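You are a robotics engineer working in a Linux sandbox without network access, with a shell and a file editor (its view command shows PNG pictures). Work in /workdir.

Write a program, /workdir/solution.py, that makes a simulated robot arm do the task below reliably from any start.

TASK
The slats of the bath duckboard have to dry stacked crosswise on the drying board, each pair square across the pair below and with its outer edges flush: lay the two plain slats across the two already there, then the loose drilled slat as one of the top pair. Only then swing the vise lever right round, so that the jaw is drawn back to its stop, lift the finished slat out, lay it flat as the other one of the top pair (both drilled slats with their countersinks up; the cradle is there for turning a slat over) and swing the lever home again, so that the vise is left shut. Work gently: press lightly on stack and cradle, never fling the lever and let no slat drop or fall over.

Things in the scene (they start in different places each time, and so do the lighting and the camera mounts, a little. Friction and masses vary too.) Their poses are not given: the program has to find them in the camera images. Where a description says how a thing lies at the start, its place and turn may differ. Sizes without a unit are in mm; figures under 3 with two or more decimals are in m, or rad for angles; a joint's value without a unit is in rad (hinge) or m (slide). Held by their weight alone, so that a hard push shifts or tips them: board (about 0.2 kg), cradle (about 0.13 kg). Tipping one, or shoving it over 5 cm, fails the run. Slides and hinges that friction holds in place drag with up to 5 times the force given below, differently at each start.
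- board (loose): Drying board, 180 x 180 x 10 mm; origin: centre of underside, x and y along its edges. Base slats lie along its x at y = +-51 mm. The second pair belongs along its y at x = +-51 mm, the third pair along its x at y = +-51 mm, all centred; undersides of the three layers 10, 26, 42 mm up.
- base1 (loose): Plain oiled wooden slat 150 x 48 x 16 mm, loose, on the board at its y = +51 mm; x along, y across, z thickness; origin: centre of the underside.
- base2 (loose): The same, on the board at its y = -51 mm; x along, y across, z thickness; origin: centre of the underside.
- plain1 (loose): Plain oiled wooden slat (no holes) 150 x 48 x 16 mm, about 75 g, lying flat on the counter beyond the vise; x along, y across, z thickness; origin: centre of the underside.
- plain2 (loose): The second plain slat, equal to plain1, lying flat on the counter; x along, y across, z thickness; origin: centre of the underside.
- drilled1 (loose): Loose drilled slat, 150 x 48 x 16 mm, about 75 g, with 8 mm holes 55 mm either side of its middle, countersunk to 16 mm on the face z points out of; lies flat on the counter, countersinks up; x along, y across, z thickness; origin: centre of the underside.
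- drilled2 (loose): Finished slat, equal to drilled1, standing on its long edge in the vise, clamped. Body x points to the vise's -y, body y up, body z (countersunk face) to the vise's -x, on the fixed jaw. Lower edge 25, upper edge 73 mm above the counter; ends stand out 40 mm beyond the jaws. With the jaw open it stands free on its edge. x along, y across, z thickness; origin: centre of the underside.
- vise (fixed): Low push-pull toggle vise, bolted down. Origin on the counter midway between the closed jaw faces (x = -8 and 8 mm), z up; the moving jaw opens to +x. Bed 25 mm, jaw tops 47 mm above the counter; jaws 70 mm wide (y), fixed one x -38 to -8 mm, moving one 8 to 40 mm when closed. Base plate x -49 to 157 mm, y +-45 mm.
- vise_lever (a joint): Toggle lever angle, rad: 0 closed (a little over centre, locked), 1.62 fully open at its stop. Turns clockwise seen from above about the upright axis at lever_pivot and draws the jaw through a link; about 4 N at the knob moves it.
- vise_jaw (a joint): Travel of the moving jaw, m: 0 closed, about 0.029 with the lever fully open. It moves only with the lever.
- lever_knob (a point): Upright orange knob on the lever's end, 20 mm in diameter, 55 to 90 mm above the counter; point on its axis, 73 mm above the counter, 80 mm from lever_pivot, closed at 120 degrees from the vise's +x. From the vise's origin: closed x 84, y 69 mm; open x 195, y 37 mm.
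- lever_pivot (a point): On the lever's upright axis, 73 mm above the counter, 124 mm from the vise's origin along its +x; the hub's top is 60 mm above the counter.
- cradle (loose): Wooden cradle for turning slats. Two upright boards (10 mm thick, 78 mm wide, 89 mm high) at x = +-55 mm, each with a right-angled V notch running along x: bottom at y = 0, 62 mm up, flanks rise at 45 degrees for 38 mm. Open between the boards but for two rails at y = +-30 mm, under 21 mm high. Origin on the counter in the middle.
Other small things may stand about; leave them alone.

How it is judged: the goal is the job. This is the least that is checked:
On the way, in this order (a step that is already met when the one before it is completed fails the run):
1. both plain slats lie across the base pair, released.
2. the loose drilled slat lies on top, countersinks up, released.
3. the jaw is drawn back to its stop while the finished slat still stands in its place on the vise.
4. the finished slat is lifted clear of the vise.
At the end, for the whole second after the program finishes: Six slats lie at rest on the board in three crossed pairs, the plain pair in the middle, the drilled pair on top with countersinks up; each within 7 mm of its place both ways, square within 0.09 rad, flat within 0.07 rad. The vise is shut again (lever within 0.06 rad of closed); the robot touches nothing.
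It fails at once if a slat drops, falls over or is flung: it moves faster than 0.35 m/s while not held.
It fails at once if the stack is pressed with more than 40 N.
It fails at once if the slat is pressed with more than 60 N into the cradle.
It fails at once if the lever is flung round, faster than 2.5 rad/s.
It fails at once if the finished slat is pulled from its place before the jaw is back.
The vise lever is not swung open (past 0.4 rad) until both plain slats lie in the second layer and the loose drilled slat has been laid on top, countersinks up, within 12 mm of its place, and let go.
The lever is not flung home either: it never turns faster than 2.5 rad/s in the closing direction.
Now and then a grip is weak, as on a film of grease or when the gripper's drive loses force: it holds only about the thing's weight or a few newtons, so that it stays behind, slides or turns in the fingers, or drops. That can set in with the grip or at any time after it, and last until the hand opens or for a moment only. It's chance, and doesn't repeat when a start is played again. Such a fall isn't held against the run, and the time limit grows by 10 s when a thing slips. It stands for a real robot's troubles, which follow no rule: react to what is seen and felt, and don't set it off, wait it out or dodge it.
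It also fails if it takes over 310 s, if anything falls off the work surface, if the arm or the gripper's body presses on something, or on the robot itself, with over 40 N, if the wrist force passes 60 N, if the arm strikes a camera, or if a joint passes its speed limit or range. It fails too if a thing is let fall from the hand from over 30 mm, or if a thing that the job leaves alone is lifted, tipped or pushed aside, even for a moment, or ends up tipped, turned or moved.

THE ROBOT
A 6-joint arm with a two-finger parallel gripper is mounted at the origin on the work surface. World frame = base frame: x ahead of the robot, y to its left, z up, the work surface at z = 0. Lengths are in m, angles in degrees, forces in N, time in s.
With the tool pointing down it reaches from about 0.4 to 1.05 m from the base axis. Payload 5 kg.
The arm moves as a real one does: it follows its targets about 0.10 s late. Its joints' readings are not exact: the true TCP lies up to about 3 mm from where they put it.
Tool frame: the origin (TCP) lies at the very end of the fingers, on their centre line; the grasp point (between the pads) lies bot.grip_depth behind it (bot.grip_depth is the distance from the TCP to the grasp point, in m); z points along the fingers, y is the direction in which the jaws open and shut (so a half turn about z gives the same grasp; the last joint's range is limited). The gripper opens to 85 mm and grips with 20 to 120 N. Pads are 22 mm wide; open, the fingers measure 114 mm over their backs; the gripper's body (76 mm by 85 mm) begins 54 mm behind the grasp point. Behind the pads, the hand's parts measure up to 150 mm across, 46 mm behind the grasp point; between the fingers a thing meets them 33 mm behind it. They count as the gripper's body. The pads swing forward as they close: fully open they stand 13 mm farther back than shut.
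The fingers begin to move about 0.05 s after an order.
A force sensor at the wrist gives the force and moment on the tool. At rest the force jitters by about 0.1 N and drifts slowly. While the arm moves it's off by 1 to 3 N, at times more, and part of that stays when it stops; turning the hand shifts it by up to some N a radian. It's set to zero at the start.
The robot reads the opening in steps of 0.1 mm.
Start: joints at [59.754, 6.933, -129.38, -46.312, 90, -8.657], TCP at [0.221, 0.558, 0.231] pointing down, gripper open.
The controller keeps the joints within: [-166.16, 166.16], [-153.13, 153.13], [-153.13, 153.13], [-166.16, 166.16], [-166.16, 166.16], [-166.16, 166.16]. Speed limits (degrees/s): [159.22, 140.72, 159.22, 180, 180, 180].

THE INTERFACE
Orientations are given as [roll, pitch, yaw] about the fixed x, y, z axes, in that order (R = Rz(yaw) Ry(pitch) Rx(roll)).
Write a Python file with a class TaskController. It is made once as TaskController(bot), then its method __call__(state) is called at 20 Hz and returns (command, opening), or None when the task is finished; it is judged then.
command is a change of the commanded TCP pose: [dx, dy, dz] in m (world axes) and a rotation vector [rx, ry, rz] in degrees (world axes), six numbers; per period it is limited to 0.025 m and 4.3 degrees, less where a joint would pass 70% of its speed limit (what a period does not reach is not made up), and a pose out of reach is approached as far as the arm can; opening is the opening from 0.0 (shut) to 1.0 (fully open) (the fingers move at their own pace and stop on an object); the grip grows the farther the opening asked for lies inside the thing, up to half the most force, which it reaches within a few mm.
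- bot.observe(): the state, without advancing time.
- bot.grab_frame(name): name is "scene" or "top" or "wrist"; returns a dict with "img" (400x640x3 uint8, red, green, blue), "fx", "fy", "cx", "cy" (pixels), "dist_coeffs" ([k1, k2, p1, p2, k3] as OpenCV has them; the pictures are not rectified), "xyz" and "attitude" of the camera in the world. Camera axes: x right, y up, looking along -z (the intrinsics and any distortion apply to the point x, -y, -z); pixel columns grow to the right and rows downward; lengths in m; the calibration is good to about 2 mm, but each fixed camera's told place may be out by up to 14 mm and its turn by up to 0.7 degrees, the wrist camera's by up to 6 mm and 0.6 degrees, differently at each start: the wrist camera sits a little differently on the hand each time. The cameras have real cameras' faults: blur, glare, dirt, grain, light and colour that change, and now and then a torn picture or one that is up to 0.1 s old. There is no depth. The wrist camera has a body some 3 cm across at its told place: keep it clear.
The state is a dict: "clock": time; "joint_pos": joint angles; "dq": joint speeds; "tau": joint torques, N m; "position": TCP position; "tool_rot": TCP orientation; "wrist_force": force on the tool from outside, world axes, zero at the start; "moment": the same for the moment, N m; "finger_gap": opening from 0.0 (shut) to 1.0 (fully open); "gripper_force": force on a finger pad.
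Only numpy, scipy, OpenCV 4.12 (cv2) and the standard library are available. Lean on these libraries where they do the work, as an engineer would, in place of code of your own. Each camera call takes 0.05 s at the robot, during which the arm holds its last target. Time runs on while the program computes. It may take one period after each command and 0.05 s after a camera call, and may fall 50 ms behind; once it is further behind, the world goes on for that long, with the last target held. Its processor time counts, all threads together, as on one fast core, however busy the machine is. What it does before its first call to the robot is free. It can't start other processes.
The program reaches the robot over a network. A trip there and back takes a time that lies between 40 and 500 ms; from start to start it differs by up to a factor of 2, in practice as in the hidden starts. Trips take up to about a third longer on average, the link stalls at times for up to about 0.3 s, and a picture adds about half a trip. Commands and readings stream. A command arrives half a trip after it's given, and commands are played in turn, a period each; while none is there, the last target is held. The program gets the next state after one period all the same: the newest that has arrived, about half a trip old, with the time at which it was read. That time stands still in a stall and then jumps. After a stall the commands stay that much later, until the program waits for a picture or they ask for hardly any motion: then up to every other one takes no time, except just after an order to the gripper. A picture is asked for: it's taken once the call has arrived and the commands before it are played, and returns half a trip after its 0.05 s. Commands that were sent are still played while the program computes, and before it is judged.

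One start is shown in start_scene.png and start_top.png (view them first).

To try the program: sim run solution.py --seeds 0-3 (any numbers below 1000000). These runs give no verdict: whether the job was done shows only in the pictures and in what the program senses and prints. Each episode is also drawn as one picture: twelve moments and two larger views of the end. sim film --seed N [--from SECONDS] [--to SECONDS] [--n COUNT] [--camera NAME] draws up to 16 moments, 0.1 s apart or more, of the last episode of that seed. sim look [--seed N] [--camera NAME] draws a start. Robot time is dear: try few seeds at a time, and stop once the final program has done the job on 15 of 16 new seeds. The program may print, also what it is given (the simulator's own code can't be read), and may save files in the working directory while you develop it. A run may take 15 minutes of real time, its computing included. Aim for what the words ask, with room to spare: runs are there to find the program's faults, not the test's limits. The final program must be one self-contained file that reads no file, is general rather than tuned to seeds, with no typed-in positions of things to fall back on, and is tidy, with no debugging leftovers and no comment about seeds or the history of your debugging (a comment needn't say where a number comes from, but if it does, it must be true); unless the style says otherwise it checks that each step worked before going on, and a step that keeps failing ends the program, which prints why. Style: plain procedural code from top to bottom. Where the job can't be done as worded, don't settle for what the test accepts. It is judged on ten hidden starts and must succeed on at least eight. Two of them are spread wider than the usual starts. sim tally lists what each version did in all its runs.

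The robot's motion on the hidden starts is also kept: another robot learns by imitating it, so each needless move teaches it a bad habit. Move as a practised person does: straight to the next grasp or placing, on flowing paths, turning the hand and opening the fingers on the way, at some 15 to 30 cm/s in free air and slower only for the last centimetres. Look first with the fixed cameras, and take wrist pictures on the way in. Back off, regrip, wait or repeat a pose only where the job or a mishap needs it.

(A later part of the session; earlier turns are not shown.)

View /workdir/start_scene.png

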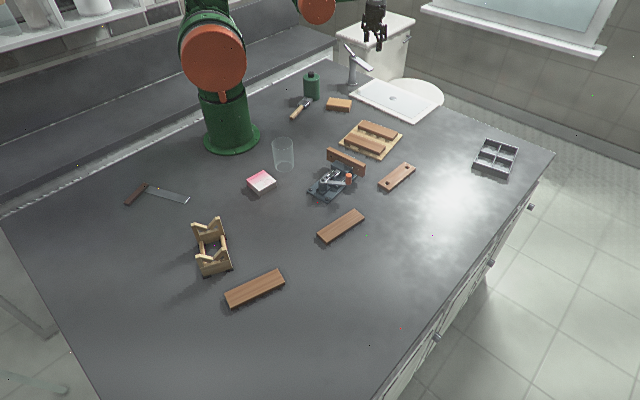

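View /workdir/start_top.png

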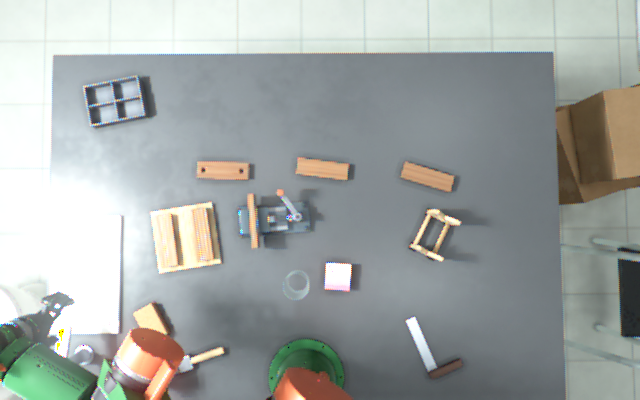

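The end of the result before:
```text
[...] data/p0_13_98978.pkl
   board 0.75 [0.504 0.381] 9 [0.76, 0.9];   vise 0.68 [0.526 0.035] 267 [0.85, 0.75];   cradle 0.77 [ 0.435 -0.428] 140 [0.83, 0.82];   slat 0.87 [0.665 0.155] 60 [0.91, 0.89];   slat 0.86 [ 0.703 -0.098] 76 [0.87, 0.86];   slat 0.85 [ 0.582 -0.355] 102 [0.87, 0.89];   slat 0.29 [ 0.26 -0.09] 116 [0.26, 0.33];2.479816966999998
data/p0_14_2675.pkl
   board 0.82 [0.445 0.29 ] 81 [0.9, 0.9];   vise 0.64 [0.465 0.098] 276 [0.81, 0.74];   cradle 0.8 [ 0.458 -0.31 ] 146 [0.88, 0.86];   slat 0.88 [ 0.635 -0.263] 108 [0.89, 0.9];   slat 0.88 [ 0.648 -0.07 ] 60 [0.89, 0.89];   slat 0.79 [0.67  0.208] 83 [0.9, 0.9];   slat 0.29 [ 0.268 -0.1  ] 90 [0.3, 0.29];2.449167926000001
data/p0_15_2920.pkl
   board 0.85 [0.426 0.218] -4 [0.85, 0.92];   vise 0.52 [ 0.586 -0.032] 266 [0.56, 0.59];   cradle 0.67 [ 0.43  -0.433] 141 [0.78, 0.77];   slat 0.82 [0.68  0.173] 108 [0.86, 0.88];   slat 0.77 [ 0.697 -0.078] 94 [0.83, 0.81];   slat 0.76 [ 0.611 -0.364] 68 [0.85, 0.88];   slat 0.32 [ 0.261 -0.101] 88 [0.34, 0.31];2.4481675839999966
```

```bash
cd /workdir; cat dev/coarse.py > dev/probe1.py; cat >> dev/probe1.py <<'E'
import pickle,time
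DT=.05
S=SimpleNamespace(log=[],pics=[])
def down(x,y,z,yaw): return pose((x,y,z),(180,0,yaw))
def step(T):
    d=np.r_[T[:3,3]-S.cmd[:3,3],Rotation.from_matrix(T[:3,:3]@S.cmd[:3,:3].T).as_rotvec(degrees=True)]
    S.cmd=T; S.log.append((S.state,T,S.opening))
    yield d,S.opening
def hold(n):
    for _ in range(n): yield from step(S.cmd)
def move(*way,blend=.5):
    Ts=[S.cmd]+[w[0] for w in way]; q=Rotation.from_matrix([T[:3,:3] for T in Ts]); t=[0]
    for i,(T,v) in enumerate(way):
        t.append(t[-1]+max(np.linalg.norm(T[:3,3]-Ts[i][:3,3])/v,np.degrees((q[i+1]*q[i].inv()).magnitude())/70,1e-3))
    Q=q.as_quat()
    for i in range(1,len(Q)): Q[i]*=np.sign(Q[i]@Q[i-1])
    K=np.c_[[T[:3,3] for T in Ts],Q]; n=round(blend/DT); w=np.hanning(n+1)[1:-1]; w/=w.sum()
    tt=np.arange(-len(w)+2,t[-1]/DT+len(w))*DT
    P=np.array([np.convolve(np.interp(tt,t,k),w,'valid') for k in K.T]).T
    for p in P:
        T=np.eye(4); T[:3,3]=p[:3]; T[:3,:3]=Rotation.from_quat(p[3:]).as_matrix()
        yield from step(T)
def pic(tag):
    yield from hold(3)
    f=S.bot.grab_frame('wrist'); S.pics.append((tag,f,S.bot.observe(),S.cmd))
    print(tag,np.round((S.bot.observe()['position']-S.cmd[:3,3])*1000,2))
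def near(a,ref,p=180): return ref+(a-ref+p/2)%p-p/2
def job(bot):
    S.bot=bot; S.opening=1; S.cmd=pose(S.state['position'],S.state['tool_rot'])
    V=[prepare(bot.grab_frame(n)) for n in ('top','scene')]
    O={k+str(i):find(k,V)[1:3] for i,k in enumerate(('board','vise','cradle','slat','slat','slat'))}
    for k in ('slat3','slat4'):
        c,a=O[k]; yield from move((down(*c,.12,near(a,90)),.28)); yield from pic(k)
    yield from move((down(*c,.02,near(a,90)),.15),(down(*c,.004,near(a,90)),.05)); yield from pic('low')
    S.opening=0.45; yield from hold(20); yield from pic('gripped')
    cb,ab=O['board0']; ab=near(ab,0,90)
    yield from move((down(*c,.12,near(a,90)),.15),(down(cb[0]+.05,cb[1],.12,ab+90),.28),(down(cb[0]+.05,cb[1],.09,ab+90),.2)); yield from pic('board held')
    yield from move((down(cb[0]+.05,cb[1],.12,ab+90),.2),(down(*c,.12,near(a,90)),.28),(down(*c,.02,near(a,90)),.2),(down(*c,.008,near(a,90)),.05))
    yield from hold(10); f0=S.state['wrist_force'][2]
    for i in range(60):
        T=S.cmd.copy(); T[2,3]-=.00015; yield from step(T)
        if S.state['wrist_force'][2]-f0>10: break
    yield from hold(10)
    S.opening=.9; yield from hold(15)
    cv,av=O['vise1']; k=apply(pose((*cv,0),(0,0,av)),np.array([.084,.069,0]))
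    yield from move((down(*c,.15,near(a,90)),.2),(down(*cb,.13,ab),.28)); yield from pic('board')
    S.opening=.55
    yield from move((down(*k[:2],.17,near(av+120,0,360)),.28)); yield from pic('knob')
    yield from move((down(*cv,.16,near(av+90,0,360)),.28)); yield from pic('vslat')
    cc,ac=O['cradle2']; ac=near(ac,-40)
    yield from move((down(*cc,.18,ac),.28)); yield from pic('cradle')
    for s in (1,-1):
        T=pose((*cc,.062),(0,0,ac))@pose((0,0,0),(180+45*s,0,0))@pose((0,0,-.13))
        yield from move((T,.2)); yield from pic('cradle tilt')
    pickle.dump((O,S.log,S.pics),open('/workdir/data/p1_%d.pkl'%(time.time()*1000%1e7),'wb'))
class TaskController:
    def __init__(s,bot): s.j=job(bot)
    def __call__(s,st):
        S.state=st
        return next(s.j,None)
E
sim run dev/probe1.py --seeds 4-5; ls data/p1*
```

```text
seed 4: ran (38.67 s, 2.02 s of it while the program computed)
  peaks (forces smoothed over 0.04 s; joint_speed as a share of its limit): {'wrist_N': 21.72, 'joint_speed': 0.47}
  printed:
    slat3 [0.25 1.58 1.97]
    slat4 [0.46 1.25 0.36]
    low [0.51 0.05 1.35]
    gripped [ 0.58 -0.08  1.  ]
    board held [1.38 0.36 3.51]
    board [-0.18 -0.5   0.68]
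    knob [0.06 0.91 0.36]
    vslat [-0.18  0.31 -0.19]
    cradle [0.51 0.76 1.64]
    cradle tilt [1.06 1.25 0.36]
    cradle tilt [-0.64  0.09  0.56]
seed 5: ran (33.72 s, 1.96 s of it while the program computed)
  peaks (forces smoothed over 0.04 s; joint_speed as a share of its limit): {'wrist_N': 20.92, 'joint_speed': 0.5}
  printed:
    slat3 [23.31 16.66 15.07]
    slat4 [23.82 15.49 14.15]
    low [23.48 16.2  13.92]
    gripped [23.33 16.21 13.25]
    board held [24.17 16.37 15.25]
    board [23.22 15.67 13.19]
    knob [23.05 16.99 12.97]
    vslat [23.9  15.78 13.62]
    cradle [23.29 17.26 13.26]
    cradle tilt [23.63 16.69 13.41]
    cradle tilt [22.3  16.03 13.68]
seed 4 drawn, picture: /workdir/pics/film_18_4.png
seed 5 drawn, picture: /workdir/pics/film_18_5.png
2 run
data/p1_9362786.pkl
data/p1_9367385.pkl
```

```bash
cd /workdir; cat > dev/t2.py <<'E'
import pickle,glob,numpy as np,cv2
np.set_printoptions(precision=1,suppress=True,linewidth=200)
for n,fn in enumerate(sorted(glob.glob('data/p1_*'))):
    O,L,P=pickle.load(open(fn,'rb'))
    print(fn)
    for s,T,o in L[:60:3]: print('%.2f'%s['clock'],T[:3,3]*1000,s['position']*1000,s['dq'],s['joint_pos'])
    print()
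    for i,(s,T,o) in enumerate(L):
        if T[2,3]<.0081 and o<.5 and i>200: print('%.2f'%s['clock'],'%.2f %.2f'%(T[2,3]*1000,s['position'][2]*1000),s['wrist_force'],round(s['finger_gap']*85,1),round(s['gripper_force'],1))
    I=[p[1]['img'][...,::-1] for p in P]; I+=[I[0]*0]
    cv2.imwrite(f'm{n}.png',np.vstack([np.hstack(I[k:k+3]) for k in range(0,12,3)]))
E
python3 dev/t2.py
```

View /workdir/m0.png

View /workdir/pics/film_18_4.png

```text
data/p1_9362786.pkl
0.00 [220.7 557.4 230.8] [220.6 557.6 230.8] [ 0.1  0.2 -0.1 -0.2  0.1 -0. ] [  59.8    6.9 -129.4  -46.3   90.    -8.7]
2.58 [224.3 548.2 229.5] [220.6 557.6 231. ] [ 0.   0.1  0.2 -0.  -0.  -0. ] [  59.8    6.9 -129.4  -46.3   90.    -8.7]
2.73 [236.1 518.7 225.4] [220.9 557.5 231.3] [-1.2 -1.  -1.4 -1.   0.  -3.6] [  59.7    6.9 -129.4  -46.3   90.    -8.7]
2.88 [251.5 480.2 220.1] [225.1 548.7 229.9] [-11.3  -9.5 -16.   -5.6   0.  -18.8] [  58.9    6.3 -130.5  -46.8   90.   -10.2]
3.02 [266.9 441.5 214.7] [236.4 518.  224.5] [-21.5 -19.6 -28.2  -8.1  -0.2 -31.2] [  56.3    4.  -134.1  -47.9   90.   -14.3]
3.17 [282.4 402.9 209.4] [251.1 480.5 220.5] [-25.6 -20.2 -27.1  -8.2  -0.1 -37.7] [  52.8    0.9 -138.2  -49.1   90.   -19.4]
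3.33 [297.8 364.2 204. ] [267.6 439.6 215.4] [-28.1 -18.3 -25.2  -6.7  -0.1 -40.6] [  48.6   -2.1 -142.4  -50.3   90.   -25.6]
3.48 [313.3 325.5 198.7] [281.8 403.7 210.3] [-28.  -16.  -21.2  -5.3   0.  -39.1] [  44.5   -4.6 -145.7  -51.2   90.   -31.4]
3.62 [328.7 286.8 193.3] [296.8 366.7 205.3] [-32.6 -15.2 -20.2  -5.3   0.1 -45. ] [  40.    -6.9 -148.8  -52.    90.   -37.9]
3.77 [344.2 248.1 187.9] [312.1 327.9 199.8] [-35.  -12.9 -17.6  -5.   -0.2 -47.4] [  34.9   -9.  -151.6  -52.7   90.   -44.8]
3.93 [359.6 209.4 182.6] [328.3 298.2 199. ] [-19.   -3.7  -0.    2.    0.  -28.7] [  30.5  -10.4 -153.1  -53.    90.   -50.3]
4.08 [375.  170.7 177.2] [346.7 272.2 197.3] [-34.7  -1.   -0.    5.4  -1.1 -46.1] [  26.3  -10.7 -153.1  -52.1   90.   -56.8]
4.22 [390.5 132.  171.9] [368.2 239.3 195.8] [-36.1   0.5   0.    0.8  -1.  -48. ] [  21.2  -10.8 -153.1  -51.7   89.8  -63.5]
4.38 [405.9  93.3 166.5] [388.8 203.1 193.8] [-35.7   5.    0.   -4.4  -1.2 -48.3] [  15.9  -10.4 -153.1  -51.9   89.7  -70.8]
4.53 [421.4  54.7 161.2] [407.3 165.7 190. ] [-35.4   9.6  -0.2  -9.4  -1.2 -48. ] [  10.6   -9.3 -153.1  -52.9   89.5  -78. ]
4.67 [436.8  16.  155.8] [423.1 127.1 184.5] [-34.8  13.5   0.1 -13.1  -1.  -47.4] [   5.3   -7.5 -153.1  -54.7   89.3  -85.2]
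4.83 [452.3 -22.7 150.4] [436.6  86.1 176.6] [-33.2  17.7   3.9 -13.5  -1.  -46. ] [  -0.1   -5.  -152.9  -56.8   89.2  -92.6]
4.98 [467.7 -61.4 145.1] [451.9  47.5 171.2] [-31.4  21.    8.9 -12.9  -0.9 -44.2] [  -5.    -2.1 -151.9  -58.8   89.   -99.4]
5.12 [ 483.1 -100.1  139.7] [466.6  11.1 166.1] [-29.3  22.3  12.  -10.9  -0.7 -41.9] [  -9.3    1.  -150.4  -60.5   88.9 -105.5]
5.28 [ 498.6 -138.8  134.4] [481.9 -27.4 160.6] [-27.   23.2  15.1  -8.5  -0.6 -39.8] [ -13.5    4.4 -148.4  -62.    88.8 -111.7]

16.18 8.02 31.44 [-0.2 -0.5 -1. ] 38.3 0.0
16.23 8.00 26.31 [-0.1  0.2 -1.1] 38.3 0.0
16.27 8.00 24.17 [ 0.4 -0.5 -0.7] 38.3 0.0
16.32 8.00 23.01 [ 0.1 -0.4 -0.4] 38.3 0.0
16.38 8.00 22.92 [ 0.1 -0.2 -0.3] 38.3 0.0
16.43 8.00 23.35 [ 0.4 -0.4 -0. ] 38.3 0.0
16.48 8.00 23.84 [ 0.5 -0.5  0.1] 38.3 0.0
16.52 8.00 24.10 [ 0.3 -0.3  0.2] 38.3 0.0
16.57 8.00 24.12 [ 0.5 -0.3  0. ] 38.3 0.0
16.62 8.00 23.95 [ 0.1 -0.3  0.1] 38.3 0.0
16.67 8.00 23.58 [ 0.1 -0.2  0.2] 38.3 0.0
16.72 8.00 23.07 [ 0.1 -0.1  0.1] 38.3 0.0
16.77 7.85 22.43 [-0.2 -0.3  0.2] 38.3 0.0
16.82 7.70 21.94 [-0.2 -0.5  0.3] 38.3 0.0
16.88 7.55 21.52 [ 0.  -0.3  0.2] 38.3 0.0
16.93 7.40 21.34 [ 0.1 -0.3  0.4] 38.3 0.0
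16.98 7.25 21.24 [-0.1 -0.4  0.3] 38.3 0.0
17.02 7.10 21.23 [-0.3 -0.3  0.5] 38.3 0.0
17.08 6.95 21.25 [-0.1 -0.4  0.4] 38.3 0.0
17.12 6.80 21.23 [ 0.1 -0.5  0.7] 38.3 0.0
17.18 6.65 21.12 [ 0.1 -0.3  0.4] 38.3 0.0
17.23 6.50 20.93 [-0.  -0.2  0.4] 38.3 0.0
17.27 6.35 20.67 [ 0.1 -0.2  0.5] 38.3 0.0
17.32 6.20 20.42 [-0.1 -0.1  0.4] 38.3 0.0
17.38 6.05 20.18 [-0.  -0.2  0.3] 38.3 0.0
17.43 5.90 19.98 [-0.1 -0.2  0.2] 38.3 0.0
17.48 5.75 19.80 [-0.1 -0.3 -0. ] 38.3 0.0
17.52 5.60 19.69 [-0.1 -0.3  0.2] 38.3 0.0
17.57 5.45 19.59 [-0.1 -0.2 -0.2] 38.3 0.0
17.62 5.30 19.47 [ 0.  -0.2 -0.1] 38.3 0.0
17.67 5.15 19.36 [-0.2 -0.1  0. ] 38.3 0.0
17.73 5.00 19.21 [-0.  -0.2  0.1] 38.3 0.0
17.77 4.85 19.06 [ 0.1 -0.  -0.2] 38.3 0.0
17.82 4.70 18.90 [-0.3 -0.1 -0. ] 38.3 0.0
17.88 4.55 18.70 [ 0.  -0.3 -0. ] 38.3 0.0
17.93 4.40 18.58 [ 0.2 -0.3 -0.2] 38.3 0.0
17.97 4.25 18.44 [ 0.  -0.1 -0.3] 38.3 0.0
18.03 4.10 18.23 [ 0.  -0.1  0.1] 38.3 0.0
18.07 3.95 18.11 [ 0.2 -0.3 -0.2] 38.3 0.0
18.12 3.80 17.99 [ 0.1 -0.3 -0.1] 38.3 0.0
18.17 3.65 17.84 [-0.1 -0.4 -0.1] 38.3 0.0
18.22 3.50 17.70 [-0.3 -0.5 -0.1] 38.3 0.0
18.27 3.35 17.53 [-0.2 -0.1 -0. ] 38.3 0.0
18.32 3.20 17.37 [-0.1 -0.2 -0.1] 38.3 0.0
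18.38 3.05 17.23 [-0.  0. -0.] 38.3 0.0
18.43 2.90 17.08 [ 0.  -0.2  0.2] 38.3 0.0
18.47 2.75 16.95 [ 0.2 -0.  -0. ] 38.3 0.0
18.52 2.60 16.77 [ 0.3 -0.1 -0. ] 38.3 0.0
18.58 2.45 16.60 [ 0.1 -0.3  0. ] 38.3 0.0
18.63 2.30 16.44 [-0.3 -0.   0.1] 38.3 0.0
18.68 2.15 16.32 [-0.1 -0.1  0.1] 38.3 0.0
18.72 2.00 16.19 [-0.2 -0.1  0.1] 38.3 0.0
18.77 1.85 16.02 [ 0.1 -0.2  0.3] 38.3 0.0
18.82 1.70 15.88 [-0.1 -0.2  0. ] 38.3 0.0
18.88 1.55 15.72 [-0.2 -0.2  0.3] 38.3 0.0
18.92 1.40 15.60 [ 0.1 -0.2  0.1] 38.3 0.0
18.98 1.25 15.42 [ 0.  -0.3  0.1] 38.3 0.0
19.02 1.10 15.28 [ 0.1 -0.1  0.2] 38.3 0.0
19.07 0.95 15.12 [-0.1 -0.2  0.1] 38.3 0.0
19.12 0.80 14.97 [ 0.  -0.2  0.1] 38.3 0.1
19.18 0.65 14.85 [-0.8 -0.3  3.1] 38.3 1.5
19.22 0.50 14.83 [-1.  -0.5  5.1] 38.3 2.4
19.27 0.35 14.81 [-1.7 -0.7  6.8] 38.3 3.2
19.32 0.20 14.79 [-1.6 -0.6  8.3] 38.3 4.1
19.38 0.05 14.79 [-1.8 -0.7  9.5] 38.3 4.8
19.43 0.05 14.77 [-2.4 -1.  11.6] 38.3 5.6
19.48 0.05 14.76 [-2.4 -1.2 13.4] 38.3 6.5
19.52 0.05 14.75 [-2.8 -1.5 14.8] 38.3 7.4
19.57 0.05 14.74 [-3.1 -1.3 16.7] 38.3 8.3
19.62 0.05 14.72 [-3.6 -1.1 18.3] 38.3 9.0
19.68 0.05 14.71 [-3.7 -1.5 20.4] 38.3 10.0
19.73 0.05 14.71 [-3.9 -1.6 21. ] 38.3 10.4
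19.77 0.05 14.71 [-3.7 -1.8 20.8] 38.3 10.2
19.82 0.05 14.71 [-3.7 -1.8 20.5] 38.3 10.1
19.88 0.05 14.71 [-3.9 -1.5 20.4] 38.3 10.1
data/p1_9367385.pkl
0.00 [220.8 557.4 230.8] [220.6 557.6 230.8] [-0.   0.  -0.1 -0.1 -0.1  0. ] [  59.8    6.9 -129.4  -46.3   90.    -8.7]
2.70 [226.4 549.3 229.4] [220.6 557.6 231. ] [ 0.1 -0.  -0.   0.  -0.  -0. ] [  59.8    6.9 -129.4  -46.3   90.    -8.7]
2.83 [244.5 523.2 225.2] [220.7 557.7 231.1] [-0.2 -0.2  0.1 -0.2  0.  -0. ] [  59.8    6.9 -129.4  -46.3   90.    -8.7]
3.00 [268.2 489.3 219.6] [225.4 552.6 230.7] [-10.1  -5.1  -9.8  -4.4  -0.  -14.3] [  59.1    6.6 -130.   -46.6   90.    -9.7]
3.14 [292.  455.1 214. ] [240.4 530.  226.1] [-23.4 -12.3 -21.   -8.4  -0.1 -28.4] [  56.7    5.3 -132.2  -47.6   90.   -12.8]
3.27 [315.7 421.  208.5] [260.9 499.3 221.5] [-26.7 -12.5 -20.7  -8.4  -0.1 -31.2] [  53.2    3.6 -135.1  -48.7   90.   -17. ]
3.45 [339.5 386.8 202.9] [288.1 461.1 216.4] [-28.7  -8.7 -16.8  -8.7   0.  -35.4] [  48.4    1.8 -138.3  -50.2   90.   -22.8]
3.59 [363.3 352.6 197.3] [310.5 428.7 210.9] [-30.2  -6.3 -15.1  -8.4   0.  -36.7] [  44.3    0.8 -140.6  -51.4   90.   -28. ]
3.75 [387.1 318.5 191.7] [335.6 392.5 205. ] [-31.2  -3.2 -11.6  -8.4   0.1 -38. ] [  39.4   -0.  -142.7  -52.8   90.   -33.9]
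3.90 [410.9 284.3 186.1] [359.4 358.4 199.5] [-31.9   0.2  -8.6  -8.6   0.2 -38.4] [  34.7   -0.2 -144.2  -54.1   90.   -39.6]
3.97 [434.7 250.1 180.5] [369.5 343.7 197.3] [-29.7   0.9  -6.9  -8.1   0.1 -34.9] [  32.6   -0.2 -144.7  -54.6   90.   -42.1]
4.20 [458.5 216.  174.9] [402.5 296.2 189.8] [-14.7   4.1  -1.3  -2.7  -0.   -9.2] [  25.9    0.6 -145.7  -56.5   90.   -49.8]
4.35 [482.2 181.8 169.4] [404.5 292.5 187.6] [ -6.4   1.2  -0.   -4.1  -0.2 -21.3] [  25.5    0.9 -145.8  -56.6   90.   -50.8]
4.48 [506.  147.7 163.8] [421.4 272.3 187.1] [-32.3   8.4  -0.   -9.1  -0.1 -36.4] [  22.5    1.5 -145.8  -57.7   90.   -55.2]
4.65 [529.8 113.5 158.2] [447.  231.5 178.2] [-31.3  13.6   3.4  -8.5  -0.1 -37.1] [  17.     3.4 -145.6  -59.1   90.   -61.4]
4.80 [553.6  79.3 152.6] [470.8 197.1 172.1] [-29.1  14.9   7.5  -7.4   0.1 -35.7] [  12.5    5.6 -144.8  -60.3   90.   -66.9]
4.95 [577.4  45.2 147. ] [494.9 163.2 166.7] [-27.8  16.6  10.5  -5.8  -0.  -34.2] [   8.3    7.9 -143.4  -61.3   90.   -72.1]
5.09 [601.2  11.  141.4] [517.4 131.1 161.4] [-26.   17.6  13.5  -4.1  -0.2 -32.7] [   4.5   10.4 -141.7  -62.    90.   -76.9]
5.24 [625.  -23.2 135.8] [541.2  97.  155.7] [-24.2  18.6  16.5  -1.8  -0.2 -31. ] [   0.7   13.1 -139.4  -62.5   90.   -81.7]
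5.40 [648.7 -57.3 130.3] [566.5  61.1 149.8] [-22.4  19.2  19.5   0.1  -0.  -28.8] [  -3.    16.1 -136.5  -62.6   90.   -86.4]

19.56 8.04 26.09 [ 0.8 -0.5 -1.2] 46.0 61.5
19.61 8.00 19.63 [ 0.4 -0.5 -1.2] 46.0 61.5
19.66 8.00 14.99 [ 0.4 -0.4 -1.3] 46.0 61.5
19.71 8.00 12.20 [ 0.4 -0.3 -1.3] 46.0 61.5
19.76 8.00 10.96 [ 0.3 -0.2 -1.5] 46.0 61.5
19.79 8.00 10.77 [ 0.2 -0.2 -0.8] 46.0 61.5
19.86 8.00 11.13 [ 0.5 -0.3 -0.5] 46.0 61.5
19.90 8.00 11.49 [ 0.6 -0.2 -0.3] 46.0 61.5
19.95 8.00 11.76 [ 0.5  0.  -0.6] 46.0 61.5
20.01 8.00 11.72 [ 0.8 -0.1 -0.4] 46.0 61.5
20.04 8.00 11.54 [ 0.9 -0.2 -0.6] 46.0 61.5
20.11 8.00 10.89 [ 0.6  0.  -0.7] 46.0 61.5
20.16 7.85 10.28 [ 0.6 -0.1 -0.2] 46.0 61.5
20.20 7.70 9.75 [ 0.7 -0.2 -0.3] 46.0 61.5
20.26 7.55 9.13 [ 0.7 -0.1 -0.5] 46.0 61.5
20.31 7.40 8.75 [ 0.7 -0.4 -0.5] 46.0 61.5
20.36 7.25 8.55 [ 0.6 -0.5 -0.4] 46.0 61.5
20.38 7.10 8.52 [ 0.8 -0.2 -0.8] 46.0 61.5
20.45 6.95 8.56 [ 0.8 -0.1 -0.4] 46.0 61.5
20.50 6.80 8.60 [ 0.8 -0.4 -0.2] 46.0 61.5
20.56 6.65 8.54 [ 0.8 -0.3 -0.4] 46.0 61.5
20.61 6.50 8.37 [ 0.6 -0.3 -0.4] 46.0 61.5
20.64 6.35 8.21 [ 0.7 -0.2 -0.4] 46.0 61.5
20.70 6.20 7.89 [ 0.7 -0.2 -0.7] 46.0 61.5
20.75 6.05 7.63 [ 0.6 -0.2 -0.6] 46.0 61.5
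20.81 5.90 7.36 [ 0.4 -0.3 -0.5] 46.0 61.5
20.86 5.75 7.18 [ 0.8 -0.1 -0.4] 46.0 61.5
20.90 5.60 7.06 [ 0.6 -0.5 -0.3] 46.0 61.5
20.96 5.45 6.92 [ 0.5 -0.2 -0.3] 46.0 61.5
21.00 5.30 6.83 [ 0.5 -0.3 -0.5] 46.0 61.5
21.05 5.15 6.71 [ 0.6 -0.3 -0.4] 46.0 61.5
21.11 5.00 6.56 [ 0.5 -0.3 -0.4] 46.0 61.5
21.15 4.85 6.44 [ 0.2 -0.3 -0. ] 46.0 61.5
21.20 4.70 6.29 [ 0.4 -0.3 -0.5] 46.0 61.5
21.26 4.55 6.10 [ 0.3 -0.1 -0.4] 46.0 61.5
21.31 4.40 5.94 [ 0.6 -0.4 -0.3] 46.0 61.5
21.35 4.25 5.81 [ 0.5 -0.4 -0.5] 46.0 61.5
21.41 4.10 5.62 [ 0.3 -0.2 -0.4] 46.0 61.5
21.43 3.95 5.55 [ 0.3 -0.4 -0.3] 46.0 61.5
21.51 3.80 5.32 [ 0.4  0.1 -0.4] 46.0 61.5
21.56 3.65 5.18 [ 0.1 -0.1 -0.3] 46.0 61.5
21.59 3.50 5.07 [ 0.4 -0.2 -0.1] 46.0 61.5
21.66 3.35 4.95 [-0.4  0.8  5.2] 46.0 62.1
21.71 3.20 4.95 [-0.2  0.5  4.7] 46.0 62.0
21.76 3.05 4.94 [-0.9  0.9  8. ] 46.0 62.4
21.81 2.90 4.93 [-0.9  1.   9.2] 46.0 62.5
21.84 2.90 4.93 [-1.2  1.4 10.3] 46.0 62.6
21.91 2.90 4.92 [-1.6  1.4 12.8] 46.0 62.9
21.96 2.90 4.91 [-1.8  1.9 14.8] 46.0 63.1
22.00 2.90 4.91 [-1.8  2.  16.3] 46.0 63.3
22.06 2.90 4.90 [-2.   2.5 18.3] 46.0 63.5
22.10 2.90 4.89 [-2.4  2.5 20. ] 46.0 63.7
22.13 2.90 4.88 [-2.8  2.7 21. ] 46.0 63.8
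22.21 2.90 4.88 [-2.6  2.9 21.8] 46.0 63.9
22.26 2.90 4.89 [-2.5  2.9 21.4] 46.0 63.9
22.30 2.90 4.88 [-2.8  2.9 21.4] 46.0 63.9
```

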